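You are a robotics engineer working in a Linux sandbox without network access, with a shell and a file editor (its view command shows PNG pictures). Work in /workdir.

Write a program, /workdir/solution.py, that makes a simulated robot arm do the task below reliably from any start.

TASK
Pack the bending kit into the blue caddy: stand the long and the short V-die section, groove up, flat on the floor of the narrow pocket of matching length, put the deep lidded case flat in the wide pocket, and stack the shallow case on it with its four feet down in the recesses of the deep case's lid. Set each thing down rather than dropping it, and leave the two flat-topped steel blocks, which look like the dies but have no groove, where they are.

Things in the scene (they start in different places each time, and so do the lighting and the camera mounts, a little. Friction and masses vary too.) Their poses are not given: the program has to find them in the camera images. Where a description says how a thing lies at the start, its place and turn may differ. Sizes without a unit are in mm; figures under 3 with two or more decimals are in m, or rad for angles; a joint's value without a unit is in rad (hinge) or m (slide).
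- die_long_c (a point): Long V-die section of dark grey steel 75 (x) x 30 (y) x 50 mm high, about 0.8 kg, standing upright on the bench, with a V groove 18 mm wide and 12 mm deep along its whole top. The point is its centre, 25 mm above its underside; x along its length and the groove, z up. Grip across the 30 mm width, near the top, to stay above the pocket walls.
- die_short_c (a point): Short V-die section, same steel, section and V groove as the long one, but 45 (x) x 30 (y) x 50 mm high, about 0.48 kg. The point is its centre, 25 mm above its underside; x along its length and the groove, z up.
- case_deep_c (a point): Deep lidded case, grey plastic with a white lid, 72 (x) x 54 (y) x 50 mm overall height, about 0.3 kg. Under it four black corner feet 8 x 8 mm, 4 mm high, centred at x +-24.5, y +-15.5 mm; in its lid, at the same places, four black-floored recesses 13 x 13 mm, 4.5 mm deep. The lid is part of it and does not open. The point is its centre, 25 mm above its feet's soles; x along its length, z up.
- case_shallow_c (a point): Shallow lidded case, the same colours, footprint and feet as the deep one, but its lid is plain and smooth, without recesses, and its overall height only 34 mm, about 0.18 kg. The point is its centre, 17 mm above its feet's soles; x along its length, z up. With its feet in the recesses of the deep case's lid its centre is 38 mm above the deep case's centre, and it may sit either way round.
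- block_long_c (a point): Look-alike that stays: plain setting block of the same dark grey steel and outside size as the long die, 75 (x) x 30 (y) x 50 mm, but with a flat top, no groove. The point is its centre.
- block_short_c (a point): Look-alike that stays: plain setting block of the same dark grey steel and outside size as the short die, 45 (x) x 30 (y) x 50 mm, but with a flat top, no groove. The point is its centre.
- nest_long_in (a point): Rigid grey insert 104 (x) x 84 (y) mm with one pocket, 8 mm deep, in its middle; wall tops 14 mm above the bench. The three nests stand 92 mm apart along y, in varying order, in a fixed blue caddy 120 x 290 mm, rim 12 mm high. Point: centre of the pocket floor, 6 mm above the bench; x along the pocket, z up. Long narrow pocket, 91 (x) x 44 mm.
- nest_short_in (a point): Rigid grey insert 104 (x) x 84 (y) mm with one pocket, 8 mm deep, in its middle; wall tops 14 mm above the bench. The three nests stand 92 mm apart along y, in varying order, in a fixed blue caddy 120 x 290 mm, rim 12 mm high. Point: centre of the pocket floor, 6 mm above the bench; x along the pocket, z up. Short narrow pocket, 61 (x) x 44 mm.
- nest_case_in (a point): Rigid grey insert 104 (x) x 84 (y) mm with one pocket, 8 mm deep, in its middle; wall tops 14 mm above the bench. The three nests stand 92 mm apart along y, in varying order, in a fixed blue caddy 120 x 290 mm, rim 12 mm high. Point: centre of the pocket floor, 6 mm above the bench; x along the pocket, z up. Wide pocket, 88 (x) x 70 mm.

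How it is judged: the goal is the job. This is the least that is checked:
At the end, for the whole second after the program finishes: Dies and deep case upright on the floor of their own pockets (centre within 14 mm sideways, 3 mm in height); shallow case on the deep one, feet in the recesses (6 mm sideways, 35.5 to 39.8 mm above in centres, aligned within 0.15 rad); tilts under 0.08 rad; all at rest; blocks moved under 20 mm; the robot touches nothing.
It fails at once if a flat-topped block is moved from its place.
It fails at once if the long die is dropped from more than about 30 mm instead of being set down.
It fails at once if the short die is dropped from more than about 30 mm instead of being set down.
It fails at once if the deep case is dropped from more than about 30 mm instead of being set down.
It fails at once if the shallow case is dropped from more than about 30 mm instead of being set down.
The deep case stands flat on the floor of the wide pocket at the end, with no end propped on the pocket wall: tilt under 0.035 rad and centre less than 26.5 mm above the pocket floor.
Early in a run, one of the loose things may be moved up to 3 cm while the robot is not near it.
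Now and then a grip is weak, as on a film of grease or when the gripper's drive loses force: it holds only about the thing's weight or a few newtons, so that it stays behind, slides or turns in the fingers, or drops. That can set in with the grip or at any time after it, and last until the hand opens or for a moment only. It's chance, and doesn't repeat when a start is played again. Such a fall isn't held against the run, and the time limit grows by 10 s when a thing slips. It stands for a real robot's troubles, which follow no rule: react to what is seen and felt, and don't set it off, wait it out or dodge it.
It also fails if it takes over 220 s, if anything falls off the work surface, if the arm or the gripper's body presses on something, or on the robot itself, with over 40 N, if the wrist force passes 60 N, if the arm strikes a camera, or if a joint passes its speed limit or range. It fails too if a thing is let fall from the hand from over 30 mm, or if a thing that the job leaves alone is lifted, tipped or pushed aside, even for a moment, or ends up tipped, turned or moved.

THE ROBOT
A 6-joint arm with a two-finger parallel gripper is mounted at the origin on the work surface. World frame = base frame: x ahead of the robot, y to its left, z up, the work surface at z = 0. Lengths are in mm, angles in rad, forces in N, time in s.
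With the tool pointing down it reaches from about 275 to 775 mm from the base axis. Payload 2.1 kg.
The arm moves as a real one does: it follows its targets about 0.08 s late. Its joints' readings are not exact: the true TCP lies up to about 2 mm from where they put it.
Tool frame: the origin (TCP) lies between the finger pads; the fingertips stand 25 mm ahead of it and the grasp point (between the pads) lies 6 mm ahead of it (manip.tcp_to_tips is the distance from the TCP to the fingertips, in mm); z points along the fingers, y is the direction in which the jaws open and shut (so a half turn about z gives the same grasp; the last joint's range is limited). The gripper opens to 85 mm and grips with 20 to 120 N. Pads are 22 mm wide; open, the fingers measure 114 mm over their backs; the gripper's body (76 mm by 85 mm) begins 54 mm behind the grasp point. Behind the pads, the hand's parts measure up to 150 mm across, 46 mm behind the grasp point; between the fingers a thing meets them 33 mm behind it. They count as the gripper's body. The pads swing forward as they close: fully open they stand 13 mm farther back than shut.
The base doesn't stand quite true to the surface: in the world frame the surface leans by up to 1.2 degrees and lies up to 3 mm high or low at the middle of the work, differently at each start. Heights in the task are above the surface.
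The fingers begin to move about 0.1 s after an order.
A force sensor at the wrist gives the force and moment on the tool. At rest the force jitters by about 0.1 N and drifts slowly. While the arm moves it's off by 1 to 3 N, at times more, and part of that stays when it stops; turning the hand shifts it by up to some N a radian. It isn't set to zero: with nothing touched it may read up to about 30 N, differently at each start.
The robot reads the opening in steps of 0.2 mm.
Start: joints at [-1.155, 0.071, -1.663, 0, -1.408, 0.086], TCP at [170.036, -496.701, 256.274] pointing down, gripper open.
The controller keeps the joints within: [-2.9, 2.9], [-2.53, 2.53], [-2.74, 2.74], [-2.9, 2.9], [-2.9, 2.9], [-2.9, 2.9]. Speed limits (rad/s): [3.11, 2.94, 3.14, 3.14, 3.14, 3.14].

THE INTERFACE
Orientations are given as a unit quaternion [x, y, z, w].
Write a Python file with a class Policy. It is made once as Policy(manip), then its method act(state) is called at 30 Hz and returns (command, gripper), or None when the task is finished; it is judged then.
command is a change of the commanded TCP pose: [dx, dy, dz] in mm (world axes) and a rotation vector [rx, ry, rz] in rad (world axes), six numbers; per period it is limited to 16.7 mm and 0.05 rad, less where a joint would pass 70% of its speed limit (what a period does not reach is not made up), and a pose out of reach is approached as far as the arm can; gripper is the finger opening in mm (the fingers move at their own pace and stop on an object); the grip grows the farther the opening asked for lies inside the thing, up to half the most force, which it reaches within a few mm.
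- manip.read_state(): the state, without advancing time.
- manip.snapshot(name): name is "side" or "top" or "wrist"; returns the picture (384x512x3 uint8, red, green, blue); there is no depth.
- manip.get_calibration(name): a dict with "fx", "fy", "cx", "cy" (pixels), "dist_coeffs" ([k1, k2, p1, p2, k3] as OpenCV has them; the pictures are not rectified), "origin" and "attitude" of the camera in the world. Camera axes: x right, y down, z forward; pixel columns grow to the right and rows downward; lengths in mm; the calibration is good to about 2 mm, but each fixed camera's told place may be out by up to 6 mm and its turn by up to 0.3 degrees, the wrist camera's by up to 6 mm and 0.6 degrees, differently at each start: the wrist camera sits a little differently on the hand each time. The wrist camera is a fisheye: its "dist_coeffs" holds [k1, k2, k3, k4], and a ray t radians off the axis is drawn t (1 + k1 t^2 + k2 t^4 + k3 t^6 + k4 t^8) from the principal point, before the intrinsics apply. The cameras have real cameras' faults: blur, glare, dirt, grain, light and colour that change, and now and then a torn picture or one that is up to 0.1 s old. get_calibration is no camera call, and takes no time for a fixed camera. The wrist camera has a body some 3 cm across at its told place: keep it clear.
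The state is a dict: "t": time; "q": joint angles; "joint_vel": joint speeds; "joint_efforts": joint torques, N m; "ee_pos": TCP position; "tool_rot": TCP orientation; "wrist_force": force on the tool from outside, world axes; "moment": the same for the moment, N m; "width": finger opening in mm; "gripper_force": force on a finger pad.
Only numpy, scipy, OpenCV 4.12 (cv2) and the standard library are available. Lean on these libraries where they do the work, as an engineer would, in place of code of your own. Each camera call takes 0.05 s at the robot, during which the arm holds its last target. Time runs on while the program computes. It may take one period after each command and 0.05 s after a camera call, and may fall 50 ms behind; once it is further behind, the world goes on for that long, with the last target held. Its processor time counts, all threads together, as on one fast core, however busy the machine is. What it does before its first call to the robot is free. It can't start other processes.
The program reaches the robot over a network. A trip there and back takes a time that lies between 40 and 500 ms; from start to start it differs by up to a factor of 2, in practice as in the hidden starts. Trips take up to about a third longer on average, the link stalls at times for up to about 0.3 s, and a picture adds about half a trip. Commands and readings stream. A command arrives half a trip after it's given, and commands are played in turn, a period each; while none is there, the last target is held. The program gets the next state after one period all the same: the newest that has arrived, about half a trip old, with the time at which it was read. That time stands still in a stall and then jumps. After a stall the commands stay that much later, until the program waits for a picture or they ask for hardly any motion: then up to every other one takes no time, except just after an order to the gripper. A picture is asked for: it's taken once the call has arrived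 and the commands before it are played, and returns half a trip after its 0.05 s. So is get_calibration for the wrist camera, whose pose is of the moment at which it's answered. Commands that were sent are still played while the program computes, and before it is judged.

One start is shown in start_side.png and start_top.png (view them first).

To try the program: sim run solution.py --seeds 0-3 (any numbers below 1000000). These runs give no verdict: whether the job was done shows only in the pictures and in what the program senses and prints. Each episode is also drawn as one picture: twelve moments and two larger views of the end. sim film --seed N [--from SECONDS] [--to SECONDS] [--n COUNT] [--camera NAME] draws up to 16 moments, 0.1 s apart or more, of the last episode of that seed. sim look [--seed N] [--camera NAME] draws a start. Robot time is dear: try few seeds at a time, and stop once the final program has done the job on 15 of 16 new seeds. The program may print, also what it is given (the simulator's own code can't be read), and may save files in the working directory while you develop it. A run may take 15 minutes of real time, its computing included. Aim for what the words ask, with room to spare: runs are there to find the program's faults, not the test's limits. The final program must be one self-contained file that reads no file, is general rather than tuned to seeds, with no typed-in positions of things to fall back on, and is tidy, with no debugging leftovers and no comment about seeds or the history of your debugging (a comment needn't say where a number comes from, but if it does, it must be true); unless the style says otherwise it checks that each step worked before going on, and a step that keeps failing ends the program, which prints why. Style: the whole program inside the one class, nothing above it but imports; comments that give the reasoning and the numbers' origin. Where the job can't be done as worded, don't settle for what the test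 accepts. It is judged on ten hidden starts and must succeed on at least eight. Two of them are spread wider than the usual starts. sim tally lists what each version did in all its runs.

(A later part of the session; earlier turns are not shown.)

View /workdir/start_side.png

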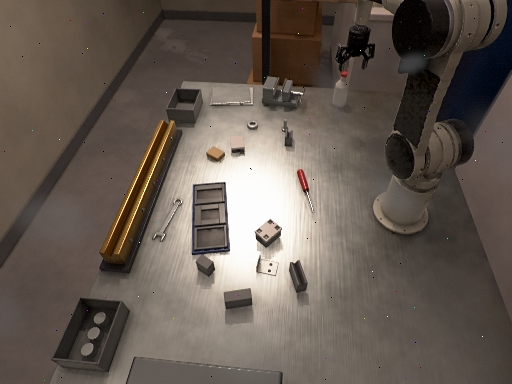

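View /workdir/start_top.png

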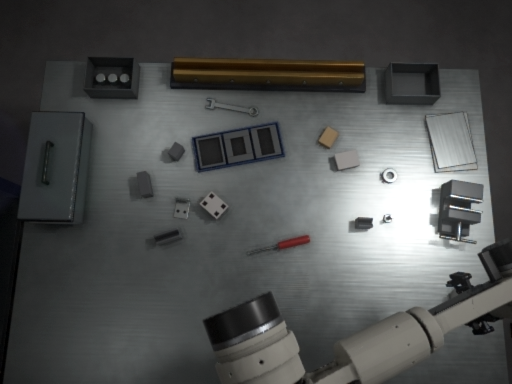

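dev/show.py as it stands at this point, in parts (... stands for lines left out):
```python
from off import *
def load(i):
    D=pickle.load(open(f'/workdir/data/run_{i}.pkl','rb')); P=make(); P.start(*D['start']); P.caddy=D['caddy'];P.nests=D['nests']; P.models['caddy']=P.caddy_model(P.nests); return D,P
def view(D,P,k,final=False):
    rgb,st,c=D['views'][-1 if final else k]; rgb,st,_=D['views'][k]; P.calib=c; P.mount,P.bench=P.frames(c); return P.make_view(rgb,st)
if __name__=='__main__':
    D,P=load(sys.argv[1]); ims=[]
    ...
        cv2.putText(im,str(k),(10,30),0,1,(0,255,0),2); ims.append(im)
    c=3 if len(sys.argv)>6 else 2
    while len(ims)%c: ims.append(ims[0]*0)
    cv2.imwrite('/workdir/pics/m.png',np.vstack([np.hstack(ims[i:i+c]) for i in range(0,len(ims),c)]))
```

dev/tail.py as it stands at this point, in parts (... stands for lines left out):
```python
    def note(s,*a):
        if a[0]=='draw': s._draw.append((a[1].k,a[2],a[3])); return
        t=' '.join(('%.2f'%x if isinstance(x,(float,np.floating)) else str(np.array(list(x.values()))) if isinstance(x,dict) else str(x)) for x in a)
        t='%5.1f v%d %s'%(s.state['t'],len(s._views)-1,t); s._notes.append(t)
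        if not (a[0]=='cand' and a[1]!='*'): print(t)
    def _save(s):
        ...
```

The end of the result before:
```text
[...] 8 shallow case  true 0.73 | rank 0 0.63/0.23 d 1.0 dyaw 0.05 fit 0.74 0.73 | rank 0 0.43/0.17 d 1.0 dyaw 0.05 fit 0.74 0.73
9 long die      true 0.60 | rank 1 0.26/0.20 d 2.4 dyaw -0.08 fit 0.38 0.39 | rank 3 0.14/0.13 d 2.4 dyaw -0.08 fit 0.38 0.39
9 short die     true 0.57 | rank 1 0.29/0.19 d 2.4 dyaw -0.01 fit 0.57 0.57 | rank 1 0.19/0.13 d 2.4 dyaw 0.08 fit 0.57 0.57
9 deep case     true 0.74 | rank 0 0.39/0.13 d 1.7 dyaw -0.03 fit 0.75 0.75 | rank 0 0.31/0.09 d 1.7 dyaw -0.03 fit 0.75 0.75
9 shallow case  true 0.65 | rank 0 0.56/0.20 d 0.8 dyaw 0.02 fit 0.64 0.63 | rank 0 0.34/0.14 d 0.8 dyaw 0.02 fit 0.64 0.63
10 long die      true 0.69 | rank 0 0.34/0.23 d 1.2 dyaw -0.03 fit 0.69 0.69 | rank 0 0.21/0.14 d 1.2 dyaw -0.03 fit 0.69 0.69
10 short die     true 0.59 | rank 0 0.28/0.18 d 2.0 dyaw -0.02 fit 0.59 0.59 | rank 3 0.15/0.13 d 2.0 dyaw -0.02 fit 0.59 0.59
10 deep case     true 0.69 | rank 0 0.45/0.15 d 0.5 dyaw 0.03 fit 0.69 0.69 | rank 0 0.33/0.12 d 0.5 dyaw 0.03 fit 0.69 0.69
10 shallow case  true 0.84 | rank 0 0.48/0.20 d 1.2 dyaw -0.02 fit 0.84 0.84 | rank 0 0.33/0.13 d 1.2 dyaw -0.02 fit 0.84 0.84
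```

```bash
cd /workdir; cp solution.py dev/v1.py; cat > solution.py <<'E'
import itertools
from types import SimpleNamespace as Record

import cv2
import numpy as np
from scipy.optimize import least_squares
from scipy.spatial.transform import Rotation as Rot


class Policy:
    """Packs two V-dies and two lidded cases into the caddy, guided by the wrist camera.

    Grey steel on a grey bench is too faint and too small in the fixed cameras, so everything is found by
    fitting wire-frame models to the edges in wrist pictures. The caddy, seen from three sides, first
    calibrates the camera's mount and the lean of the bench. Each part is then looked at closely, picked,
    lowered until the wrist feels it land, and looked at again; what is not in place is picked once more.

    Poses are 4 x 4 matrices in the bench frame (z = 0 on the real, leaning surface); lengths are in mm.
    The steps are generators that yield one command per control period.
    """

    # Sizes from the task.
    SIZE = {"long die": (75, 30, 50), "short die": (45, 30, 50), "deep case": (72, 54, 50),
            "shallow case": (72, 54, 34), "long block": (75, 30, 50), "short block": (45, 30, 50),
            "caddy": (120, 290, 28)}  # the caddy's origin is on the bench, so this box ends at the 14 mm wall tops
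    POCKET = {"long die": (91, 44), "short die": (61, 44), "deep case": (88, 70)}
    FLOOR, WALL, PITCH, STACKED = 6, 14, 92, 38

    # Dies first: beside the finished stack the hand's links would have little room.
    ORDER = ("long die", "short die", "deep case", "shallow case")
    # The ways a part can lie, as rotation vectors: upright, on its side, on its end, upside down.
    RESTS = ((0, 0, 0), (np.pi / 2, 0, 0), (0, np.pi / 2, 0), (np.pi, 0, 0))
    DOWN = np.diag([1.0, -1.0, -1.0, 1.0])  # tool z pointing down
    AREA = (250, 770, -520, 520)  # x and y limits of the search: the arm's reach in front of it
    # In practice pictures upright parts scored 0.55 to 0.9, and clutter mostly under 0.45. A fallen part
    # hides its groove or its lid and scores less.
    PLAUSIBLE, SURE = 0.44, 0.5

    class Failed(Exception):
        """A step cannot be completed; the message says why."""

    class Slipped(Exception):
        """The grip did not hold, so the part has to be found and picked again."""

    def __init__(self, manip):
        cv2.setNumThreads(1)
        self.manip = manip
        self.models = {name: self.part_model(name) for name in self.SIZE if name != "caddy"}
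        self.where = {}  # last known pose of each thing
        self.packed = set()
        self.dropped = None
        self.opening = 85.0
        self.steps = self.job()

    def act(self, state):
        self.state = state
        try:
            command = next(self.steps, None)
        except self.Failed as reason:
            self.say(f"stopped: {reason}")
            return None
        return None if command is None else (command, self.opening)

    def say(self, text):
        print(f"{self.state['t']:5.1f} s  {text}")

    # ------------------------------------------------------------------ the job

    def job(self):
        self.start(self.manip.get_calibration("wrist"), self.manip.read_state())
        yield from self.survey_caddy()
        yield from self.survey_parts()
        for name in self.ORDER:
            yield from self.pack(name)
        # A part that fell on the way may have knocked a die that was already packed.
        yield from self.move(self.hand(self.where["caddy"][:3, 3] + (-20, 0, 190), 0))
        view = yield from self.look()
        for name in self.ORDER[:2]:
            T = self.fit([view], self.models[name], self.where[name], (1, 1, 1, 0, 0, 0.02))
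            if self.score([view], self.models[name], T) < self.PLAUSIBLE:
                yield from self.pack(name)
        self.say("the kit is packed")

    def survey_caddy(self):
        """Find the caddy from high up, then calibrate on it."""
        overviews = []
        for x, y in ((480, 0), (420, 120), (560, -120)):
            yield from self.move(self.hand((x, y, 330), 0))
            overviews.append((yield from self.look(6)))
            caddy = self.rough_caddy(overviews)
            # Opposite turns of the hand show the camera's sideways offset, two heights show its tilt.
            self.close_ups = []
            for dx, z, yaw in ((0, 190, np.pi / 2), (-30, 110, 0), (0, 190, -np.pi / 2)):
                yield from self.move(self.hand(caddy[:3, 3] + (dx, 0, z), yaw))
                self.close_ups.append((yield from self.look()))
            if self.calibrate(caddy):
                return
        raise self.Failed("cannot find the caddy")

    def survey_parts(self):
        """Sweep the bench in two rows of overlapping pictures; if a part is missed, sweep wider."""
        for rows, columns in (((360, 560), (-330, -110, 110, 330)), ((330, 600), (-400, -200, 0, 200, 400))):
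            views = []
            yield from self.rise(200)
            self.opening = 85.0
            for x, ys in zip(rows, (columns, columns[::-1])):
                for y in ys:
                    yield from self.move(self.hand((x, y, 270), 0))
                    views.append((yield from self.look(6)))
            self.sweep = views
            self.find_parts(views)
            missing = [name for name in self.ORDER if name not in self.where]
            if not missing:
                return
        raise self.Failed(f"cannot find the {missing[0]}")

    def pack(self, name):
        """Look at the part and take the next step with it, until it is seen to be in place."""
        for step in range(8):
            yield from self.find(name)
            if self.in_place(name):
                self.packed.add(name)
                self.say(f"the {name} is in place")
                return
            if step == 7:
                break
            try:
                if self.where[name][2, 2] > 0.75:
                    yield from self.pick(name)
                    yield from self.place(name, self.goal(name))
                else:
                    yield from self.stand_up(name)
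            except self.Slipped as event:
                self.say(f"the {name} {event}")
        raise self.Failed(f"the {name} is still not in place after seven tries")

    def goal(self, name):
        if name == "shallow case":
            deep = self.where["deep case"]
            return self.upright(deep, deep[2, 3] + self.STACKED)
        row = self.nests.index(name) - 1
        return self.where["caddy"] @ self.pose((0, self.PITCH * row, self.FLOOR + self.SIZE[name][2] / 2))

    def in_place(self, name):
        off = np.linalg.inv(self.goal(name)) @ self.where[name]
        if name == "shallow case":  # the feet's centres have 2.5 mm of play; 1 mm is added for measuring error
            corner = np.array([24.5, 15.5])
            room = corner + 3.5
        else:
            corner = np.array(self.SIZE[name][:2]) / 2
            room = np.array(self.POCKET[name]) / 2 + 1
        inside = (np.abs(off[:2, 3]) + np.abs(off[:2, :2]) @ corner < room).all()
        # On the lid or on a wall a part stands 4 mm or more too high, or leans by 0.06 rad or more.
        return inside and -6 < off[2, 3] < 2.2 and off[2, 2] > np.cos(0.04)

    # ------------------------------------------------------------------ finding a part again

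    def find(self, name):
        """Measure the part from close by, widening the search until it is seen."""
        dropped, self.dropped = self.dropped == name, None
        if not dropped and (yield from self.locate(name)):
            return
        centre = self.where[name][:2, 3]
        for spread, height in ((70, 200), (150, 270)):
            if (yield from self.seek(name, centre, spread, height)):
                if name == "shallow case" and not self.overlap(name, self.where[name], self.others("deep case", only=True)):
                    yield from self.pack("deep case")  # the fall may have shifted what it is to stand on
                if (yield from self.locate(name)):
                    return
        self.packed.discard(name)
        yield from self.survey_parts()
        if not (yield from self.locate(name)):
            raise self.Failed(f"cannot make out the {name} from close by")

    def locate(self, name):
        """Two close pictures, one from straight above the grip; allows for the part having been moved."""
        T = self.where[name]
        along = T[:3, 0] if abs(T[2, 0]) < 0.7 else T[:3, 2]
        yaw = self.handy_yaw(np.arctan2(along[1], along[0]), T[:3, 3])
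        above = self.hand((*T[:2, 3], max(self.top(name, T) + 50, 100)), yaw)
        stops = [above @ self.pose((-55, 25, -60)), above]  # the first brings the camera itself over the part
        yield from self.rise(above[2, 3])
        if np.linalg.norm(self.commanded()[:2, 3] - T[:2, 3]) < 30:
            stops.reverse()
        else:
            yield from self.rise(135)  # fingertips clear of the 86 mm stack
        self.opening = 85.0
        views = []
        for stop in stops:
            yield from self.move(stop)
            views.append((yield from self.look()))
        rest = T.copy()
        rest[:2, 3] = 0
        score, found = self.identify(views, name, T[:2, 3], 50, [rest], [T])
        if score < (self.SURE if found[2, 2] > 0.75 else self.PLAUSIBLE - 0.04):
            return False
        self.where[name] = found
        return True

    def seek(self, name, centre, spread, height):
        """Look around `centre` for the part, lying any way up, on the bench or on the caddy."""
        yield from self.rise(150)
        self.opening = 85.0
        views = []
        for dx, dy in ((0.2, -1), (-1.2, 0), (0.2, 1)):
            spot = centre + spread * np.array([dx, dy]) - (20, 0)
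            spot *= np.clip(np.linalg.norm(spot), 320, 720) / np.linalg.norm(spot)
            yield from self.move(self.hand((*spot, height), 0))
            views.append((yield from self.look()))
        floors = [0]
        if cv2.pointPolygonTest(self.outline("caddy", self.where["caddy"]), tuple(centre), True) > -spread:
            floors += [self.FLOOR, self.WALL] + [self.FLOOR + 48] * (name == "shallow case")
        rests = [self.resting(name, self.pose(r=turn), floor) for turn in self.RESTS for floor in floors]
        score, found = self.identify(views, name, centre, spread + 30, rests, [])
        if score < self.PLAUSIBLE - 0.04:
            return False
        self.where[name] = found
        return True

    # ------------------------------------------------------------------ handling

    def pick(self, name):
        """Grip the part from above, across its narrow side unless a neighbour is in the fingers' way."""
        T = self.where[name]
        up = int(np.argmax(np.abs(T[2, :3])))
        approach = -T[:3, up] * np.sign(T[2, up])
        height = self.SIZE[name][up]
        depth = min(28, height - 13)  # the fingertips stay 5 mm above the 8 mm pocket walls
        options = []
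        for axis in sorted({0, 1, 2} - {up}, key=lambda k: self.SIZE[name][k]):
            width = self.SIZE[name][axis]
            grasp = self.grasp_pose(T[:3, 3] + approach * (depth - height / 2), approach, T[:3, axis], width)
            if abs(self.handy_yaw(self.yaw_of(grasp), T[:3, 3]) - self.yaw_of(grasp)) > 1:
                grasp = grasp @ self.pose(r=(0, 0, np.pi))
            options += [(grasp, width, min(width + play, 85)) for play in (12, 7)]
        grasp, width, opening = min(options, key=lambda option: self.in_the_way(name, option[0], option[2]))
        yield from self.grip_at(name, grasp, width, opening, depth)
        # A first, low lift: from here a part that does not hold comes to no harm.
        yield from self.carry(self.move(self.raised(grasp, 12), 50))
        if (yield from self.check_grip()):
            yield from self.set_down(grasp, 12, 0)
            raise self.Slipped("slid in the fingers and was put back")

    def grasp_pose(self, tips, approach, jaw, width):
        """The tool pose that has the fingertips at `tips` when they are `width` apart."""
        T = self.pose(tips - approach * self.tip(width))
        T[:3, :3] = np.c_[np.cross(jaw, approach), jaw, approach]
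        return T

    def in_the_way(self, name, grasp, opening):
        """Area of other known things under the open fingers (22 mm wide, 14.5 mm thick, plus 2 mm)."""
        fingers = [self.apply(grasp, np.array([(x, s * (opening / 2 + y), 0) for x in (-13, 13) for y in (0, 16.5)]))
                   for s in (-1, 1)]
        tall = [self.outline(n, T) for n, T in self.others(name).items() if self.top(n, T) > grasp[2, 3] - self.tip(0)]
        return sum(cv2.intersectConvexConvex(self.hull(finger), thing)[0] for finger in fingers for thing in tall)

    def grip_at(self, name, grasp, width, opening, depth):
        self.opening = float(opening)
        yield from self.move(grasp @ self.pose((0, 0, -depth - 12)))
        yield from self.fingers(opening)
        yield from self.move(grasp, 120)
        yield from self.wait(6)
        yield from self.fingers(width - 10)  # far enough inside the part for the full 60 N
        pose = np.linalg.inv(self.current()) @ self.where[name]
        self.grip = Record(name=name, pose=pose, width=self.state["width"], opening=opening, last=self.where[name])
        if abs(self.grip.width - width) > 7:  # across its body or its feet a case is up to 5 mm narrower
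            yield from self.fingers(opening)
            yield from self.move(grasp @ self.pose((0, 0, -depth - 12)), 120)
            raise self.Slipped("was not gripped")

    def place(self, name, goal):
        """Carry the held part to `goal` and set it down there."""
        held = self.grip.pose
        if goal[2, 2] > 0.75:  # upright parts fit either way round
            goal = min((goal @ self.pose(r=(0, 0, a)) for a in (0, np.pi)),
                       key=lambda G: abs(self.yaw_of(G @ np.linalg.inv(held))))
        target = goal @ np.linalg.inv(held)
        if abs(self.yaw_of(target) - np.arctan2(goal[1, 3], goal[0, 3])) > 2.6:
            raise self.Failed(f"the last joint cannot turn the {name} far enough")
        # The underside travels 14 mm above the packed dies; 26 mm is about the most that a part can slide
        # down without leaving the fingers.
        hover = 26
        lift = max(70 - self.bottom(name, goal), hover)
        yield from self.carry(self.rise(target[2, 3] + lift, 200))
        yield from self.carry(self.move(self.raised(target, lift), 300))
        yield from self.carry(self.move(self.raised(target, hover), 150))
        unslid = target[2, 3]
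        if (yield from self.check_grip()):
            self.say(f"the {name} has shifted in the fingers; allowing for it")
            target = goal @ np.linalg.inv(self.grip.pose)
        yield from self.set_down(target, 9, max(target[2, 3] - unslid, 0))

    def set_down(self, target, clear, extra):
        """Go to `clear` mm above `target`, creep down until the part lands, and let go.

        The arm gives about 14 N per mm (measured) and the readings are late, so the command may only lead the
        last height heard of by 2.8 mm, and by 1.2 mm where the landing is due. `extra` is how much farther
        to go in case the part is pushed back up in the fingers. Needs a fresh reading of the arm at rest.
        """
        free = self.state["wrist_force"][2]
        sag = self.commanded()[2, 3] - self.current()[2, 3]
        yield from self.carry(self.move(self.raised(target, clear), 60))
        z, lowest, landed = clear, -5 - extra, False
        while not landed and z > lowest:
            heard = self.current()[2, 3] + sag - target[2, 3]
            z -= np.clip(z - heard + np.clip(z, 1.2, 2.8), 0.015, 0.35)
            yield from self.carry(self.step(self.raised(target, z)))
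            if self.state["wrist_force"][2] - free > 5 or z <= lowest:
                yield from self.wait(3)  # the sensor is off by up to 3 N in motion: confirm at rest
                self.sync()
                landed = self.state["wrist_force"][2] - free > 4
        # Without a landing the grip is too weak to push; the look that follows shows where the part is.
        self.still_held()
        T = self.current() @ self.grip.pose
        self.where[self.grip.name] = T if landed else target @ self.grip.pose
        yield from self.move(self.raised(target, max(z, self.current()[2, 3] - target[2, 3] - 0.6)), 10)  # unload
        yield from self.fingers(self.grip.opening)

    def carry(self, motion):
        for command in motion:
            yield command
            self.still_held()

    def still_held(self):
        """The fingers close further once the part has left them."""
        grip, change = self.grip, self.state["width"] - self.grip.width
        if abs(change) < 1 and self.state["gripper_force"] > 0.5:
            grip.last = self.current() @ grip.pose
        if change < -5.5:
            self.where[grip.name] = self.resting(grip.name, grip.last, 0)
            self.dropped = grip.name
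            raise self.Slipped("fell from the fingers")

    def check_grip(self):
        """Look at the held part; True if it has moved in the fingers (its new pose is then kept)."""
        view = yield from self.look()
        self.still_held()
        moved = self.slip_seen(view, self.grip.name, self.grip.pose)
        if moved is not None:
            self.grip.pose = moved
        return moved is not None

    def slip_seen(self, view, name, held):
        """The part's new pose in the hand, or None if the picture shows no clear change.

        This close the picture is blurred and half hidden, and less exact than the pose measured before the
        grip; that pose is kept unless a slide or a turn between the pads explains the edges clearly better.
        """
        model, tool = self.part_model(name, 13), np.linalg.inv(self.bench) @ view.tool
        view.free = self.hand_mask(view.width, self.bottom(name, held))

        def score(T):
            return self.score([view], model, T)

        def fit(T, sigma):
            return self.fit([view], model, T, sigma, tool[:3, :3])

        unchanged = score(fit(tool @ held, (1, 0.7, 1, 0.005, 0.01, 0.01)))
        tries = [tool @ self.pose((0, 0, 10 + slide), (0, turn, 0)) @ self.pose((0, 0, -10)) @ held
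                 for slide in (0, 4, 8, 13, 19) for turn in (0, -0.15, 0.15, -0.3, 0.3, -0.5, 0.5)]
        best = max((fit(T, (2, 0.7, 3, 0.005, 0.06, 0.01)) for T in sorted(tries, key=score)[-4:]), key=score)
        now = np.linalg.inv(tool) @ best
        slide, turn = now[2, 3] - held[2, 3], Rot.from_matrix(now[:3, :3] @ held[:3, :3].T).magnitude()
        return now if (slide > 4 or turn > 0.12) and slide > -3 and score(best) > unchanged + 0.1 else None

    def stand_up(self, name):
        """One step toward righting a fallen part: lay it on a clear spot or, once there, turn it by a quarter.

        The quarter turn swings the hand from 45 degrees on one side to 45 on the other. With the jaws
        opening along the line from the base, that keeps the wrist clear of its singular pose and its limits.
        """
        T, size = self.where[name], np.array(self.SIZE[name])
        up = int(np.argmax(np.abs(T[2, :3])))
        pivot = 0 if up == 1 else 1
        spot = self.clear_spot(name)
        outward = np.r_[spot, 0] / np.linalg.norm(spot)
        if np.linalg.norm(T[:2, 3] - spot) > 25 or abs(T[:3, pivot] @ outward) < 0.95:
            self.say(f"the {name} has fallen over; taking it to a clear spot")
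            yield from self.pick(name)
            level = np.eye(4)
            level[:3, :3] = Rot.align_vectors([(0, 0, np.sign(T[2, up])), outward], np.eye(3)[[up, pivot]])[0].as_matrix()
            goals = [self.resting(name, self.pose((*spot, 0), (0, 0, a)) @ level, 0) for a in (0, np.pi)]
            yield from self.place(name, max(goals, key=lambda G: (G @ np.linalg.inv(self.grip.pose))[:3, 0] @ (outward + (0.3, 0, 0))))
            return
        self.say(f"turning the {name} by a quarter")
        rising = 2 if up != 2 else 0  # the part's axis that is to come out on top
        side, vertical = T[:3, rising], T[:3, up] * np.sign(T[2, up])
        # The fingers go in diagonally over the edge between the present top and the next one, as far as
        # leaves the pads' corners 5 mm above the bench (11 mm x sin 45 + 5 = 13) before and after the turn.
        approach = -(side + vertical) / np.sqrt(2)
        depth = min(38, (size[[up, rising]].min() - 13) * np.sqrt(2))
        edge = T[:3, 3] + side * size[rising] / 2 + vertical * size[up] / 2
        grasp = self.grasp_pose(edge + approach * depth, approach, np.cross(side, vertical), size[pivot])
        if grasp[2, 0] < 0:  # the camera, on the tool's +x side, starts on top
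            grasp = grasp @ self.pose(r=(0, 0, np.pi))
        yield from self.move(self.raised(grasp, 110))
        yield from self.grip_at(name, grasp, size[pivot], min(size[pivot] + 12, 85), depth)
        turned = self.nudge(T, np.r_[0, 0, 0, np.cross(side, vertical) * np.pi / 2])
        turned[:3, :3] = Rot.align_vectors([(0, 0, 1)], [turned[:3, rising]])[0].as_matrix() @ turned[:3, :3]
        target = self.resting(name, turned, 0) @ np.linalg.inv(self.grip.pose)
        yield from self.carry(self.move(self.raised(grasp, 35), 80))
        yield from self.carry(self.move(self.raised(target, 35)))
        yield from self.carry(self.wait(10))
        self.sync()
        yield from self.set_down(target, 9, 0)
        yield from self.move(self.commanded() @ self.pose((0, 0, -depth - 15)), 120)

    def clear_spot(self, name):
        """The plainest stretch of bench, with room for the leaning hand on both sides."""
        cell = 5
        grid = np.dstack([*np.meshgrid(np.arange(*self.AREA[:2], cell), np.arange(*self.AREA[2:], cell))]).astype(float)
        busy, count = np.zeros(grid.shape[:2]), np.zeros(grid.shape[:2])
        for view in self.sweep:
            px = self.project(self.apply(np.linalg.inv(self.camera(view)), np.dstack([grid, 0 * grid[..., 0]])))
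            smooth = cv2.GaussianBlur(view.grey, (0, 0), 2.5)
            contrast = np.abs(cv2.Laplacian(np.log(smooth + 10), -1, ksize=5))
            free = self.sample(cv2.erode(view.free, np.ones((15, 15), np.uint8)), px, cv2.INTER_NEAREST) > 0
            busy += free * np.minimum(self.sample(contrast, px) / 0.3, 1) ** 2
            count += free
        busy = np.where(count > 0, busy / np.maximum(count, 1), 0.3)
        for n, T in self.others(name).items():
            corners = (self.outline(n, T) - (self.AREA[0], self.AREA[2])) / cell
            cv2.fillConvexPoly(busy, corners.round().astype(np.int32), 1.0 if n == "caddy" else 3.0)
        # The part itself needs about 110 mm square; the hand and its camera reach some 170 mm to each side.
        radial, across = np.meshgrid(np.arange(-75, 76, 5), np.arange(-170, 171, 5))
        weight = np.where((np.abs(radial) < 55) & (np.abs(across) < 55), 1, 0.05)
        spots = [r * np.exp(1j * a) for r in range(380, 661, 20) for a in np.arange(-0.75, 0.76, 0.05)]

        def cost(spot):
            at = spot + (radial + 1j * across) * spot / abs(spot)
            px = np.dstack([at.real - self.AREA[0], at.imag - self.AREA[2]]) / cell
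            return (weight * (1 - self.sample((1 - busy).astype(np.float32), px))).sum()

        best = min(spots, key=cost)
        return np.array([best.real, best.imag])

    # ------------------------------------------------------------------ motion

    def start(self, cal, state):
        self.K = np.array([[cal["fx"], 0, cal["cx"]], [0, cal["fy"], cal["cy"]], [0, 0, 1]])
        self.D = np.array(cal["dist_coeffs"], float)[:4]
        self.target = self.tool_pose(state)  # the commanded pose, in the base frame
        camera = self.pose(cal["origin"], Rot.from_quat(cal["attitude"]).as_rotvec())
        self.told_mount = np.linalg.inv(self.target) @ camera
        self.set_calibration(np.zeros(9))

    def commanded(self):
        return np.linalg.inv(self.bench) @ self.target

    def current(self):
        return np.linalg.inv(self.bench) @ self.tool_pose(self.state)

    def step(self, T):
        T = self.bench @ T
        turn = Rot.from_matrix(T[:3, :3] @ self.target[:3, :3].T).as_rotvec()
        shift = T[:3, 3] - self.target[:3, 3]
        self.target = T
        yield np.r_[shift, turn]

    def move(self, goal, speed=400):
        """A straight move that starts and ends smoothly.

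        Yaw is interpolated apart from the lean, so the hand never turns through the last joint's dead range.
        400 mm/s and 1.3 rad/s keep within the limits per period (16.7 mm, 0.05 rad).
        """
        def coordinates(T):
            lean = self.pose(r=(0, 0, -self.yaw_of(T))) @ T @ self.DOWN
            return np.r_[T[:3, 3], Rot.from_matrix(lean[:3, :3]).as_rotvec(), self.yaw_of(T)]

        a, b = coordinates(self.commanded()), coordinates(goal)
        length, angle = np.linalg.norm((b - a)[:3]), np.linalg.norm((b - a)[3:])
        # The cubic 3u^2 - 2u^3 peaks at 1.5 times the mean speed; its accelerations are held to 1.2 m/s^2, 5 rad/s^2.
        seconds = max(1.5 * length / speed, 1.5 * angle / 1.3, np.sqrt(6 * length / 1200), np.sqrt(6 * angle / 5))
        for u in np.linspace(0, 1, int(np.ceil(30 * seconds)) + 2)[1:]:
            c = a + (b - a) * u * u * (3 - 2 * u)
            yield from self.step(self.pose(c[:3], (0, 0, c[6])) @ self.pose(r=c[3:6]) @ self.DOWN)

    def rise(self, z, speed=400):
        if z > self.commanded()[2, 3] + 1:
            yield from self.move(self.raised(self.commanded(), z - self.commanded()[2, 3]), speed)

    def wait(self, periods):
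        for _ in range(periods):
            yield np.zeros(6)

    def sync(self):
        """Get a fresh state: this call is only answered when all commands before it have been played."""
        self.manip.get_calibration("wrist")
        self.state = self.manip.read_state()

    def fingers(self, opening):
        """Order an opening and wait until the fingers have reached it or have stopped on something."""
        self.opening = float(opening)
        yield from self.wait(8)
        self.sync()
        history = []
        for _ in range(60):
            now, width = self.state["t"], self.state["width"]
            earlier = [w for t, w in history if t < now - 0.12]
            if abs(width - opening) < 1.5 or (earlier and abs(earlier[-1] - width) < 0.3):
                return
            history.append((now, width))
            yield from self.wait(1)

    def look(self, settle=10):
        """A wrist picture, taken once the arm has stood long enough for a 0.1 s old one to be the same."""
        yield from self.wait(settle)
        rgb = self.manip.snapshot("wrist")
        self.state = self.manip.read_state()
        view = self.make_view(rgb, self.state)
        # What the controller cuts from a command is never made up, so take over the pose really reached.
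        miss = np.linalg.inv(self.target) @ view.tool
        astray = np.linalg.norm(miss[:3, 3]) > 4 or Rot.from_matrix(miss[:3, :3]).magnitude() > 0.02
        if astray and np.abs(self.state["joint_vel"]).max() < 0.02:
            self.target = view.tool
        return view

    # ------------------------------------------------------------------ geometry

    @staticmethod
    def pose(p=(0, 0, 0), r=(0, 0, 0)):
        T = np.eye(4)
        T[:3, :3] = cv2.Rodrigues(np.array(r, float))[0]
        T[:3, 3] = p
        return T

    @staticmethod
    def apply(T, pts):
        return pts @ T[:3, :3].T + T[:3, 3]

    @staticmethod
    def yaw_of(T):
        return np.arctan2(T[1, 0], T[0, 0])

    @staticmethod
    def handy_yaw(yaw, place):
        """Of two yaws half a turn apart, the one that suits both the last joint here and the way to the caddy."""
        middle = 0.5 * np.arctan2(place[1], place[0])
        return middle + (yaw - middle + np.pi / 2) % np.pi - np.pi / 2

    @staticmethod
    def hull(pts):
        return cv2.convexHull(pts[:, :2].astype(np.float32))

    def hand(self, p, yaw):
        return self.pose(p, (0, 0, yaw)) @ self.DOWN

    def raised(self, T, dz):
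        return self.pose((0, 0, dz)) @ T

    def upright(self, T, z):
        return self.pose((*T[:2, 3], z), (0, 0, self.yaw_of(T)))

    def nudge(self, T, d):
        """T shifted by d[:3] and turned about its own centre by d[3:], both in bench axes."""
        out = self.pose(T[:3, 3] + d[:3], d[3:])
        out[:3, :3] = out[:3, :3] @ T[:3, :3]
        return out

    def top(self, name, T):
        return T[2, 3] + np.abs(T[2, :3]) @ self.SIZE[name] / 2

    def bottom(self, name, T):
        return 2 * T[2, 3] - self.top(name, T)

    def resting(self, name, T, floor):
        return self.raised(T, floor - self.bottom(name, T))

    def outline(self, name, T):
        return self.hull(self.apply(T, np.array(list(itertools.product((-0.5, 0.5), repeat=3))) * self.SIZE[name]))

    def others(self, name, only=False):
        return {n: T for n, T in self.where.items() if (n == name) == only}

    def overlap(self, name, T, things):
        mine = self.outline(name, T)
        return any(cv2.intersectConvexConvex(mine, self.outline(n, U))[0] > 100 for n, U in things.items())

    def tip(self, width):
        """How far the fingertips stand ahead of the TCP: they swing back by 13 mm, mostly near full opening."""
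        return self.manip.tcp_to_tips - 13 * (width / 85) ** 2.5

    def tool_pose(self, state):
        return self.pose(state["ee_pos"], Rot.from_quat(state["tool_rot"]).as_rotvec())

    def frames(self, calib):
        """Camera in the tool and bench in the base, for: the mount's shift (3) and turn (3), bench height, lean (2)."""
        middle = self.pose((500, 0, 0))  # halfway along the arm's reach
        bench = middle @ self.pose((0, 0, calib[6]), (calib[7], calib[8], 0)) @ np.linalg.inv(middle)
        return self.told_mount @ self.pose(calib[:3], calib[3:6]), bench

    def set_calibration(self, calib):
        self.calib = calib
        self.mount, self.bench = self.frames(calib)

    def camera(self, view):
        return np.linalg.inv(self.bench) @ view.tool @ self.mount

    def project(self, pts):
        flat = pts.reshape(-1, 3)
        rays = flat[:, :2] / np.maximum(flat[:, 2:], 1.0)
        return cv2.fisheye.distortPoints(rays[None], self.K, self.D).reshape(pts.shape[:-1] + (2,))

    # ------------------------------------------------------------------ wire-frame models
    # An edge is (start, end, the normals of its two faces, step, group, kind). Step is +1 or -1 if its left side
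    # is known to be the brighter or the darker one. A match must show every group; the kind says when it is visible.

    @staticmethod
    def rim(cx, cy, lx, ly, z, step, group):
        """The four edges of a level rectangle, with the inside on their left."""
        corners = [(cx + a * lx / 2, cy + b * ly / 2, z) for a, b in ((1, -1), (1, 1), (-1, 1), (-1, -1))]
        return [(corners[i - 1], corners[i], (0, 0, 1), (0, 0, 1), step, group, "ridge") for i in range(4)]

    @staticmethod
    def prism(x, section, kinds):
        """The edges of a bar from -x to x with the (y, z) polygon `section`; `kinds` goes by an edge's height."""
        edges, normals = [], []
        for (y0, z0), (y1, z1) in zip(section, section[1:] + section[:1]):
            normals.append(np.array([0, z1 - z0, y0 - y1]) / np.hypot(y1 - y0, z1 - z0))
            kind = kinds.get((z0 + z1) / 2, "ridge")
            for s, group in ((1, "front"), (-1, "back")):
                edges.append(((s * x, y0, z0), (s * x, y1, z1), normals[-1], (s, 0, 0), 0, group, kind))
        for i, (y, z) in enumerate(section):
            group = "mark" if abs(y) < 10 else "left" if y > 0 else "right"
            edges.append(((-x, y, z), (x, y, z), normals[i - 1], normals[i], 0, group, kinds.get(z, "ridge")))
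        return edges

    def part_model(self, name, piece=26):
        """A die's groove and the deep case's recesses form the group "mark", which their look-alikes lack."""
        x, y, z = np.array(self.SIZE[name]) / 2
        if "case" in name:  # measured in pictures: a lid 8.5 mm thick over a body set in by 2 mm
            seam = z - 8.5
            edges = self.prism(x, [(-y, seam), (y, seam), (y, z), (-y, z)], {z: "lid", seam: "seam"})
            body = self.prism(x - 2, [(2 - y, 4 - z), (y - 2, 4 - z), (y - 2, seam - 3), (2 - y, seam - 3)], {})
            edges += [e for e in body if min(e[0][2], e[1][2]) < seam - 4]
        else:
            groove = [(9, z), (0, z - 12), (-9, z)] if "die" in name else []
            edges = self.prism(x, [(-y, -z), (y, -z), (y, z), *groove, (-y, z)], {z - 12: "valley"})
        if name == "deep case":
            for a, b in itertools.product((-24.5, 24.5), (-15.5, 15.5)):
                edges += self.rim(a, b, 13, 13, z, -1, "mark")
        return self.cut_up(edges, piece)

    def caddy_model(self, nests):
        """The wall tops of the three nests, which are brighter than the gaps and the pockets."""
        edges = []
        for row, name in enumerate(nests, -1):
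            edges += self.rim(0, self.PITCH * row, 104, 84, self.WALL, 1, "nest")
            edges += self.rim(0, self.PITCH * row, *self.POCKET[name], self.WALL, -1, name)
        return self.cut_up(edges, 45)

    @staticmethod
    def cut_up(edges, longest):
        """Cut the edges into pieces short enough to look straight through the fisheye."""
        rows = []
        for a, b, *rest in edges:
            cuts = np.linspace(a, b, int(np.ceil(np.linalg.norm(np.subtract(b, a)) / longest)) + 1)
            rows += [(p, q, *rest) for p, q in zip(cuts, cuts[1:])]
        a, b, n1, n2, step, group, kind = (np.array(column) for column in zip(*rows))
        return Record(a=a, b=b, n1=n1, n2=n2, step=step, group=group, kind=kind, mid=(a + b) / 2)

    # ------------------------------------------------------------------ fitting models to pictures

    def make_view(self, rgb, state):
        grey = cv2.cvtColor(rgb, cv2.COLOR_RGB2GRAY)
        median = cv2.medianBlur(grey, 3)
        grey = np.where(cv2.absdiff(grey, median) > 25, median, grey).astype(np.float32)  # stuck pixels
        return Record(grey=cv2.GaussianBlur(grey, (0, 0), 0.6), tool=self.tool_pose(state),
                      width=state["width"], free=self.hand_mask(state["width"]))

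    def hand_mask(self, width, level=np.inf):
        """The pixels not hidden by the hand, counting only its parts behind tool z = `level`.

        The hand is a few boxes (palm; pad, finger, outer and inner link), sized to its outline in the pictures.
        """
        w, tip = width / 2, self.tip(width)
        boxes = [((-9, 9), (-43, 43), (-70, -48))]
        for s in (-1, 1):
            boxes += [((-11, 11), (s * w, s * (w + 8)), (tip - 38, tip)),
                      ((-8, 8), (s * (w + 6), s * (w + 14)), (tip - 45, tip - 15)),
                      ((-13, 13), (s * (w + 2), s * (w + 32)), (tip - 75, tip - 42)),
                      ((-15, 15), (s * min(w, 15), s * (w + 10)), (tip - 75, tip - 48))]
        free = np.full((384, 512), 255, np.uint8)
        for box in boxes:
            corners = np.minimum(list(itertools.product(*box)), (np.inf, np.inf, level))
            px = self.project(self.apply(np.linalg.inv(self.mount), corners))
            cv2.fillConvexPoly(free, cv2.convexHull(px.round().astype(np.int32)), 0)
        free = cv2.erode(free, cv2.getStructuringElement(cv2.MORPH_ELLIPSE, (9, 9)))
        free[:3] = free[-3:] = free[:, :3] = free[:, -3:] = 0
        return free

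    @staticmethod
    def sample(image, px, how=cv2.INTER_LINEAR):
        flat = px.reshape(px.shape[0], -1, 2).astype(np.float32)
        return cv2.remap(image, flat, None, how).reshape(px.shape[:-1])

    def measure(self, view, model, T, reach):
        """Find each visible piece of edge within `reach` pixels of where the pose T puts it."""
        to_cam = np.linalg.inv(self.camera(view)) @ T
        if to_cam[2, 3] < 0.5 * np.linalg.norm(to_cam[:3, 3]):
            return None
        sight = np.linalg.inv(to_cam)[:3, 3] - model.mid
        sight /= np.linalg.norm(sight, axis=1, keepdims=True)
        less, more = np.sort([(sight * model.n1).sum(1), (sight * model.n2).sum(1)], axis=0)
        # Where a lid's white side is seen at a glancing angle, its faint top edge would be mistaken for the
        # strong seam right beside it, so only the seam is used there.
        visible = np.select([model.kind == "valley", model.kind == "seam", model.kind == "lid"],
                            [less > 0.12, more > 0.02, (more > 0.12) & ((less < 0.02) | (less > 0.35))], more > 0.12)
        along = np.linspace(0.1, 0.9, 11)[None, :, None]
        px = self.project(self.apply(to_cam, model.a[:, None] + along * (model.b - model.a)[:, None]))
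        span = px[:, -1] - px[:, 0]
        size = np.linalg.norm(span, axis=1)
        used = np.flatnonzero(visible & (size > 4) & (self.sample(view.free, px, cv2.INTER_NEAREST).min(1) > 0))
        if len(used) < 3:
            return None
        px, size, step = px[used], size[used], model.step[used, None]
        normal = np.c_[span[used, 1], -span[used, 0]] / size[:, None]

        # Brightness slope across each piece, averaged along it: that lifts faint edges out of the grain.
        unit = np.clip(250 / to_cam[2, 3], 1, 2)  # near things are out of focus, so use coarser pixels for them
        offsets = np.arange(-reach - 4, reach + 4.1, 0.5)
        strip = self.sample(view.grey, px[:, :, None] + unit * offsets[:, None] * normal[:, None, None])
        slope, offsets = strip[..., 2:] - strip[..., :-2], offsets[1:-1]
        mean = slope.mean(1)
        height = np.where(step == 0, np.abs(mean), np.maximum(step * mean, 0))

        # Take the strongest peak near the prediction, placed between samples by a parabola.
        peak = np.zeros(height.shape, bool)
        peak[:, 1:-1] = (height[:, 1:-1] > height[:, :-2]) & (height[:, 1:-1] >= height[:, 2:])
        merit = peak * (np.abs(offsets) <= reach) * np.sqrt(height) * np.exp(-(offsets / reach) ** 2)
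        found, k = merit.max(1) > 0, merit.argmax(1).clip(1, len(offsets) - 2)
        left, best, right = (height[np.arange(len(used)), k + j] for j in (-1, 0, 1))
        shift = np.where(found, offsets[k] + 0.25 * (right - left) / np.maximum(2 * best - left - right, 1e-6), 0)

        # Clarity (0 to 1) is the peak against the grain along the piece and the bench's streaks beside it.
        grain, streaks = np.sqrt(slope.var(1).mean(1)) + 0.6, 0.7 * np.median(np.abs(mean), axis=1)
        clarity = found * best ** 2 / (best ** 2 + grain ** 2 + streaks ** 2)
        return Record(view=view, group=model.group[used], points=model.mid[used], normal=normal / unit, size=size,
                      shift=shift, clarity=clarity, target=(px[:, 5] * normal).sum(1) / unit + shift,
                      weight=clarity * np.sqrt(np.minimum(size, 25) / 25))

    def measure_all(self, views, model, T, reach):
        return [m for m in (self.measure(view, model, T, reach) for view in views) if m is not None]

    @staticmethod
    def joined(seen, *fields):
        return (np.concatenate([getattr(m, field) for m in seen]) for field in fields)

    @staticmethod
    def soften(error, scale):
        """Cauchy loss for the pixel errors alone (the priors stay quadratic), in units of 0.4 px of noise."""
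        return np.sign(error) * scale * np.sqrt(np.log1p((error / scale) ** 2)) / 0.4

    def fit(self, views, model, T, sigma, axes=np.eye(3), reaches=(4, 2.5, 1.5)):
        """Fit a pose to the edges seen; sigma is how far it may shift and turn along `axes` (0: not at all)."""
        basis = (np.kron(np.eye(2), axes) * sigma)[:, np.array(sigma) > 0]
        x = np.zeros(basis.shape[1])
        for reach in reaches:
            seen = self.measure_all(views, model, self.nudge(T, basis @ x), reach)
            if not seen:
                break
            to_cam = np.repeat([np.linalg.inv(self.camera(m.view)) for m in seen], [len(m.size) for m in seen], 0)
            points, normal, target, weight = self.joined(seen, "points", "normal", "target", "weight")

            def residual(x):
                pts = self.apply(self.nudge(T, basis @ x), points)
                px = self.project(np.einsum("nij,nj->ni", to_cam[:, :3, :3], pts) + to_cam[:, :3, 3])
                return np.r_[weight * self.soften((px * normal).sum(1) - target, reach / 3), x]

            x = least_squares(residual, x, max_nfev=5, ftol=1e-2).x
        return self.nudge(T, basis @ x)

    def score(self, views, model, T):
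        """Geometric mean, over the groups of edges, of the share of their visible length that is confirmed."""
        seen = self.measure_all(views, model, T, 2)
        if not seen:
            return 0.0
        group, size, clarity, shift = self.joined(seen, "group", "size", "clarity", "shift")
        confirmed = size * clarity * np.exp(-0.5 * shift ** 2)
        # 8 px at the chance level of about 0.3 are added to each group, which is then what a hidden one counts as.
        shares = [(confirmed[group == g].sum() + 0.3 * 8) / (size[group == g].sum() + 8) for g in np.unique(model.group)]
        return np.exp(np.log(shares).mean())

    def adjust(self, sightings, poses, scale):
        """Bundle adjustment of the camera mount, the bench plane and the places of the things standing on it."""
        names, seen = list(poses), [m for _, m in sightings]
        views = {id(m.view): m.view for m in seen}
        counts = [len(m.size) for m in seen]
        thing = np.repeat([names.index(name) for name, _ in sightings], counts)
        shot = np.repeat([list(views).index(id(m.view)) for m in seen], counts)
        points, normal, target, weight = self.joined(seen, "points", "normal", "target", "weight")
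        # Spreads of about 0.6 times the task's bounds: 6 mm, 0.6 degrees, 3 mm, 1.2 degrees.
        sigma = np.array([3.5] * 3 + [0.006] * 3 + [2, 0.012, 0.012])
        tools = np.linalg.inv([view.tool for view in views.values()])
        level = [self.upright(poses[name], 0 if name == "caddy" else self.SIZE[name][2] / 2) for name in names]
        n = 9 + 3 * len(names)

        def placed(x):
            return [self.nudge(T, np.array([d[0], d[1], 0, 0, 0, d[2] / 50])) for T, d in zip(level, x[9:n].reshape(-1, 3))]

        def residual(x):
            mount, bench = self.frames(x[:9] * sigma)
            T = ((np.linalg.inv(mount) @ tools @ bench)[:, None] @ np.array(placed(x))[None])[shot, thing]
            slack = 0.3 * x[n:].reshape(-1, 3)[shot]  # each picture's own error from the inexact joint readings
            px = self.project(np.einsum("nij,nj->ni", T[:, :3, :3], points) + T[:, :3, 3] + slack)
            return np.r_[weight * self.soften((px * normal).sum(1) - target, scale), x[:9], 0.01 * x[9:n], x[n:]]

        x = np.r_[self.calib / sigma, np.zeros(3 * (len(names) + len(views)))]
        x = least_squares(residual, x, max_nfev=8, ftol=1e-3).x
        self.set_calibration(x[:9] * sigma)
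        return dict(zip(names, placed(x)))

    # ------------------------------------------------------------------ searching pictures

    def edge_map(self, views, z, box, cell):
        """The edge directions of all views, laid over each other on the level z; edges at that height coincide.

        Directions are kept as doubled angles, so it does not matter which side of an edge is brighter.
        """
        xs, ys = np.arange(box[0], box[1], cell), np.arange(box[2], box[3], cell)
        # Only every third cell is projected; in between the mapping is smooth enough to interpolate.
        coarse = np.meshgrid(*(c[0] + cell * np.arange(-2, len(c) + 5, 3.0) for c in (xs, ys)))
        grid = np.dstack([*coarse, np.full(coarse[0].shape, z)])
        field, count = np.zeros((len(ys), len(xs), 2), np.float32), np.zeros((len(ys), len(xs)), np.float32)
        for view in views:
            camera = self.camera(view)
            px = self.project(self.apply(np.linalg.inv(camera), grid)).astype(np.float32)
            px = cv2.resize(px, None, fx=3, fy=3)[3:3 + len(ys), 3:3 + len(xs)]
            free = cv2.erode(self.sample(view.free, px, cv2.INTER_NEAREST), np.ones((3, 3), np.uint8)) > 0
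            pixels_per_cell = cell * self.K[0, 0] / (camera[2, 3] - z)
            flat = self.sample(cv2.GaussianBlur(view.grey, (0, 0), 0.45 * pixels_per_cell), px)
            gx, gy = cv2.Sobel(flat, -1, 1, 0) / 8, cv2.Sobel(flat, -1, 0, 1) / 8
            power = gx * gx + gy * gy
            scale = free / (power + 0.5 * cv2.blur(power, (7, 7)) + 0.5)  # faint and strong edges count alike
            field += np.dstack([(gx * gx - gy * gy) * scale, 2 * gx * gy * scale])
            count += free
        return Record(field=field / (count[..., None] + 0.7), xs=xs, ys=ys, cell=cell)

    def candidates(self, edges, model, rest, yaws):
        """(match, pose), best first, where the top edges of the model lying as `rest` match the edge map."""
        a, b = self.apply(rest, model.a), self.apply(rest, model.b)
        on_top = np.maximum(a[:, 2], b[:, 2]) > np.r_[a, b][:, 2].max() - 2.5 - 80 * np.sort(np.abs(rest[2, :3]))[1]
        on_top &= (np.abs(a[:, 2] - b[:, 2]) < 13) & (np.linalg.norm((b - a)[:, :2], axis=1) > 4)
        a, b = a[on_top, :2] @ (1, 1j), b[on_top, :2] @ (1, 1j)
        pts = (a[:, None] + np.linspace(0.02, 0.98, 25) * (b - a)[:, None]).ravel()
        run = np.repeat(b - a, 25)
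        # Lengthwise and crosswise edges get half the weight each, so that the bench's streaks cancel out.
        lengthwise = np.cos(2 * np.angle(run / run[np.abs(run).argmax()])) > 0
        share = np.abs(run) / np.where(lengthwise, np.abs(run[lengthwise]).sum(), np.abs(run[~lengthwise]).sum()) / 2
        half = int(np.abs(pts).max() / edges.cell) + 2
        field = cv2.copyMakeBorder(edges.field, *[half] * 4, cv2.BORDER_CONSTANT)
        matches = []
        for yaw in yaws:
            at = (pts * np.exp(1j * yaw) / edges.cell).round() + half * (1 + 1j)
            vote = -share * np.exp(2j * (np.angle(run) + yaw))
            template = np.zeros((2 * half + 1, 2 * half + 1, 2), np.float32)
            np.add.at(template, (at.imag.astype(int), at.real.astype(int)), np.c_[vote.real, vote.imag])
            matches.append(cv2.matchTemplate(field, template, cv2.TM_CCORR))
        best, which = np.max(matches, 0), np.argmax(matches, 0)
        rows, cols = np.nonzero(best == cv2.dilate(best, np.ones((9, 9), np.uint8)))
        order = np.argsort(-best[rows, cols])[:200]
        return [(best[r, c], self.pose((edges.xs[c], edges.ys[r], 0), (0, 0, yaws[which[r, c]])) @ rest)
                for r, c in zip(rows[order], cols[order])]

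    def search(self, views, name, box, rest, count, taken):
        """(score, pose) for the `count` likeliest places in `box` that the things in `taken` leave free."""
        model = self.models[name]
        edges = self.edge_map(views, self.top(name, rest), box, 2)
        sideways = abs(rest[2, 2]) < 0.9  # only then does half a turn make a difference
        rough = self.candidates(edges, model, rest, np.arange(0, np.pi, np.pi / 36))
        rough = list(itertools.islice((T for _, T in rough if not self.overlap(name, T, taken)), count))
        if sideways:
            rough += [self.nudge(T, np.array([0, 0, 0, 0, 0, np.pi])) for T in rough]
        return [self.refine(views, model, T) for T in rough]

    def refine(self, views, model, T):
        T = self.fit(views, model, T, (4, 4, 1.5, 0, 0, 0.1), reaches=(4, 2))
        return self.score(views, model, T), T

    def polish(self, views, model, match):
        """A middling fit may have caught on a neighbouring parallel edge: retry it from around there."""
        score, T = match
        if not 0.3 < score < 0.58:
            return match
        starts = [self.nudge(T, s * np.r_[shift, 0, 0, turn]) for s in (-1, 1)
                  for shift, turn in (((3, 0, 0), 0), ((0, 3, 0), 0), ((0, 0, 0), 0.09))]
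        return max([match] + [self.refine(views, model, start) for start in starts], key=lambda c: c[0])

    def identify(self, views, name, centre, radius, rests, guesses):
        """The best (score, pose) of a part within `radius` of `centre`."""
        model, (x, y), radius = self.models[name], centre, radius + 40
        taken = {n: T for n, T in self.others(name).items() if n != "caddy" and {n, name} != {"deep case", "shallow case"}}
        found = [self.refine(views, model, T) for T in guesses]
        for rest in rests:
            found += self.search(views, name, (x - radius, x + radius, y - radius, y + radius), rest, 3, taken)
        found.sort(key=lambda c: -c[0])
        results = [(0.0, None)]
        for match in found[:1 if guesses else 4]:
            T = self.polish(views, model, match)[1]
            level = Rot.align_vectors([(0, 0, 1)], [T[:3, :3] @ (np.sign(T[2, :3]) * (np.abs(T[2, :3]) == np.abs(T[2, :3]).max()))])[0]
            flat = self.fit(views, model, self.nudge(T, np.r_[0, 0, 0, level.as_rotvec()]), (3, 3, 1.5, 0.003, 0.003, 0.05))
            results.append((self.score(views, model, flat), flat))
            # A lean (a part propped on something) is only believed if it explains the edges clearly better.
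            leans = [(0, 0)] if results[-1][0] > 0.6 else [(0, 0), (0.2, 0), (-0.2, 0), (0, 0.2), (0, -0.2)]
            for lean in leans:
                tilted = self.fit(views, model, self.nudge(T, np.r_[0, 0, 0, lean, 0]), (4, 4, 4, 0.15, 0.15, 0.05))
                results.append((self.score(views, model, tilted) - 0.07, tilted))
        return max(results, key=lambda c: c[0])

    def rough_caddy(self, views):
        edges = self.edge_map(views, self.WALL, (300, 760, -350, 350), 4)
        yaws = np.arange(-np.pi / 2, np.pi / 2, 0.05)
        matches = [self.candidates(edges, self.caddy_model(nests), np.eye(4), yaws)[0]
                   for nests in itertools.permutations(self.POCKET)]
        return max(matches, key=lambda c: c[0])[1]

    def calibrate(self, caddy):
        """From the close-ups: the order of the nests, the caddy's pose, the camera mount and the bench plane."""
        views, (x, y) = self.close_ups, caddy[:2, 3]
        # The mount's error shifts each view differently, so the caddy is first fitted in each on its own.
        maps = [self.edge_map([view], self.WALL, (x - 60, x + 60, y - 160, y + 160), 2) for view in views]
        yaws = self.yaw_of(caddy) + np.arange(-0.06, 0.07, 0.03)
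        options = []
        for nests in itertools.permutations(self.POCKET):
            model = self.caddy_model(nests)
            poses = [self.fit([view], model, self.candidates(edges, model, np.eye(4), yaws)[0][1],
                              (5, 5, 6, 0.02, 0.02, 0.03), reaches=(6, 4, 2)) for view, edges in zip(views, maps)]
            options.append((sum(self.score([view], model, T) for view, T in zip(views, poses)), nests, model, poses))
        _, self.nests, model, poses = max(options, key=lambda option: option[0])
        seen = [("caddy", m) for view, T in zip(views, poses) for m in self.measure_all([view], model, T, 2)]
        for scale in (3, 0.7):
            if seen:
                caddy = self.adjust(seen, {"caddy": caddy}, scale)["caddy"]
                seen = [("caddy", m) for m in self.measure_all(views, model, caddy, 2)]
        if self.score(views, model, caddy) < 0.78:  # about 0.93 in practice; with two nests swapped up to 0.74
            self.set_calibration(np.zeros(9))
            return False
        self.models["caddy"], self.where["caddy"] = model, caddy
        return True

    def find_parts(self, views):
        """Find all that is not packed yet. Dies and blocks compete for the same places, the best match first."""
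        known = {name: self.where[name] for name in ("caddy", *self.packed)}
        if not self.packed:  # the sweep's long baseline pins down the camera's turn
            for reach in (4, 2):
                seen = self.measure_all(views + self.close_ups, self.models["caddy"], known["caddy"], reach)
                known = self.adjust([("caddy", m) for m in seen], known, reach / 3)
        for group in (["deep case"], ["shallow case"], ["long die", "long block", "short die", "short block"]):
            found = []
            for name in (n for n in group if n not in known):
                matches = self.search(views, name, self.AREA, self.resting(name, np.eye(4), 0), 8, known)
                matches.sort(key=lambda c: -c[0])
                if "block" not in name:
                    matches[:2] = [self.polish(views, self.models[name], match) for match in matches[:2]]
                # A die has all of a block's outline and a long bar most of a short one's: favour the fuller model.
                bonus = 0.05 * ("die" in name) + 0.05 * ("long" in name)
                found += [(score + bonus, name, T) for score, T in matches if score > self.PLAUSIBLE]
            for _, name, T in sorted(found, key=lambda c: -c[0]):
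                if name not in known and not self.overlap(name, T, known):
                    known[name] = T
        if not self.packed:  # parts all over the bench pin down its lean
            seen = [(name, m) for name, T in known.items() for m in self.measure_all(views, self.models[name], T, 2)]
            seen += [("caddy", m) for m in self.measure_all(self.close_ups, self.models["caddy"], known["caddy"], 2)]
            known = self.adjust(seen, known, 0.7)
        self.where = known
E
cat > dev/tail.py <<'E'


import pickle as _pk
_Base = Policy
class Policy(_Base):
    def __init__(s, m):
        s._log=[]; s._views=[]; s._draw=[]; s._notes=[]
        np.set_printoptions(precision=2,suppress=True,linewidth=200)
        i=0
        while True:
            try: open(f'/workdir/data/run_{i}.pkl','x').close(); break
            except FileExistsError: i+=1
        s._f=f'/workdir/data/run_{i}.pkl'; print('RUN',i)
        super().__init__(m)
    def start(s,cal,st):
        s._start=(cal,st); super().start(cal,st)
    def make_view(s,rgb,st):
        v=super().make_view(rgb,st); v.k=len(s._views); s._views.append((rgb,st,s.calib.copy())); return v
    def note(s,*a):
        t=' '.join(('%.2f'%x if isinstance(x,(float,np.floating)) else str(x)) for x in a)
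        t='%5.1f v%d %s'%(s.state['t'],len(s._views)-1,t); s._notes.append(t); print(t)
    def find_parts(s,V):
        super().find_parts(V); s.note('parts',{n:round(float(s.score(V,s.models[n],T)),2) for n,T in s.where.items()},s.calib[:3])
    def identify(s,V,n,c,r,rests,g):
        sc,T=super().identify(V,n,c,r,rests,g)
        if T is not None:
            off=np.linalg.inv(s.goal(n))@T
            s.note('locate' if g else 'seek',n,sc,T[:3,3],'moved',T[:2,3]-c,'up',T[2,:3],*(['off',off[:3,3]] if np.linalg.norm(off[:3,3])<30 else []))
            s._draw+=[(v.k,n,T) for v in V]
        return sc,T
    def slip_seen(s,v,n,h):
        r=super().slip_seen(v,n,h); s._draw.append((v.k,n,np.linalg.inv(s.bench)@v.tool@(h if r is None else r)))
        if r is not None: s.note('SLIP',n,r[:3,3]-h[:3,3],Rot.from_matrix(r[:3,:3]@h[:3,:3].T).as_rotvec())
        if s.state['gripper_force']<50: s.note('weak',s.state['gripper_force'])
        return r
    def set_down(s,t,c,e):
        f=s.state['wrist_force'][2]; k=len(s._log)
        yield from super().set_down(t,c,e)
        s.note('down',s.grip.name,'w %.1f'%s.grip.width,'dz %.1f'%(s.where[s.grip.name]-t@s.grip.pose)[2,3],'F %.0f'%max(l[0]['wrist_force'][2]-f for l in s._log[k:]))
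    def clear_spot(s,n):
        r=super().clear_spot(n); s.note('spot',r); return r
    def _save(s):
        _pk.dump(dict(log=s._log,views=s._views,draw=s._draw,start=s._start,notes=s._notes,caddy=s.where.get('caddy'),nests=getattr(s,'nests',None),where=s.where),open(s._f,'wb'))
    def act(s,st):
        try: r=super().act(st)
        except Exception:
            s._save(); raise
        s._log.append((st,s.target.copy(),s.opening))
        if r is None: s._save()
        return r
E
python3 - <<'E'
s=open('/workdir/dev/show.py').read()
s=s.replace("P.calib=c; P.mount,P.bench=P.frames(c); return P.make_view(rgb,st)","P.set_calibration(c); v=P.make_view(rgb,st); v.rgb=rgb; return v")
open('/workdir/dev/show.py','w').write(s)
E
cat > dev/t7.py <<'E'
from show import *
import multiprocessing as mp
def one(r):
    D,P=load(r); P.where={}
    V=[view(D,P,k) for k in range(0,4)]; P.close_ups=V[1:]; t=time.process_time()
    ok=P.calibrate(P.rough_caddy(V[:1])); c=P.calib.copy(); t1=time.process_time()
    V=[P.make_view(*D['views'][k][:2]) for k in range(4,12)]; P.sweep=V; P.find_parts(V); t2=time.process_time()
    out='%d %s %s %s %.1f %.1f'%(r,ok,P.nests==D['nests'],{n:round(float(P.score(V,P.models[n],T)),2) for n,T in P.where.items()},t1-t,t2-t1)
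    for n in P.ORDER:
        tr=[T for k,nn,T in D['draw'] if nn==n]
        if tr: out+=' %.1f'%np.linalg.norm(tr[0][:2,3]-P.where[n][:2,3])
    sp=P.clear_spot('long die'); out+=' %s %.2f'%(sp,time.process_time()-t2)
    X,Y=np.meshgrid(np.arange(520,-520,-2.),np.arange(770,250,-2.)); G=np.dstack([Y,X,0*X]); acc=0;cnt=0
    for v in V:
        px=P.project(P.apply(np.linalg.inv(P.camera(v)),G)); f=P.sample(v.free,px,0)>0; acc=acc+f*P.sample(v.grey,px); cnt=cnt+f
    im=cv2.cvtColor(np.clip(acc/np.maximum(cnt,1)*1.5,0,255).astype('u1'),8); cv2.circle(im,(int((520-sp[1])/2),int((770-sp[0])/2)),25,(0,0,255))
    return out,im
with mp.Pool(4) as p: R=p.map(one,range(1,11))
print('\n'.join(r[0] for r in R)); ims=[r[1] for r in R]; ims+=[ims[0]*0]*2
cv2.imwrite('pics/m.png',np.vstack([np.hstack(ims[i:i+3]) for i in range(0,12,3)]))
E
python3 dev/t7.py
```

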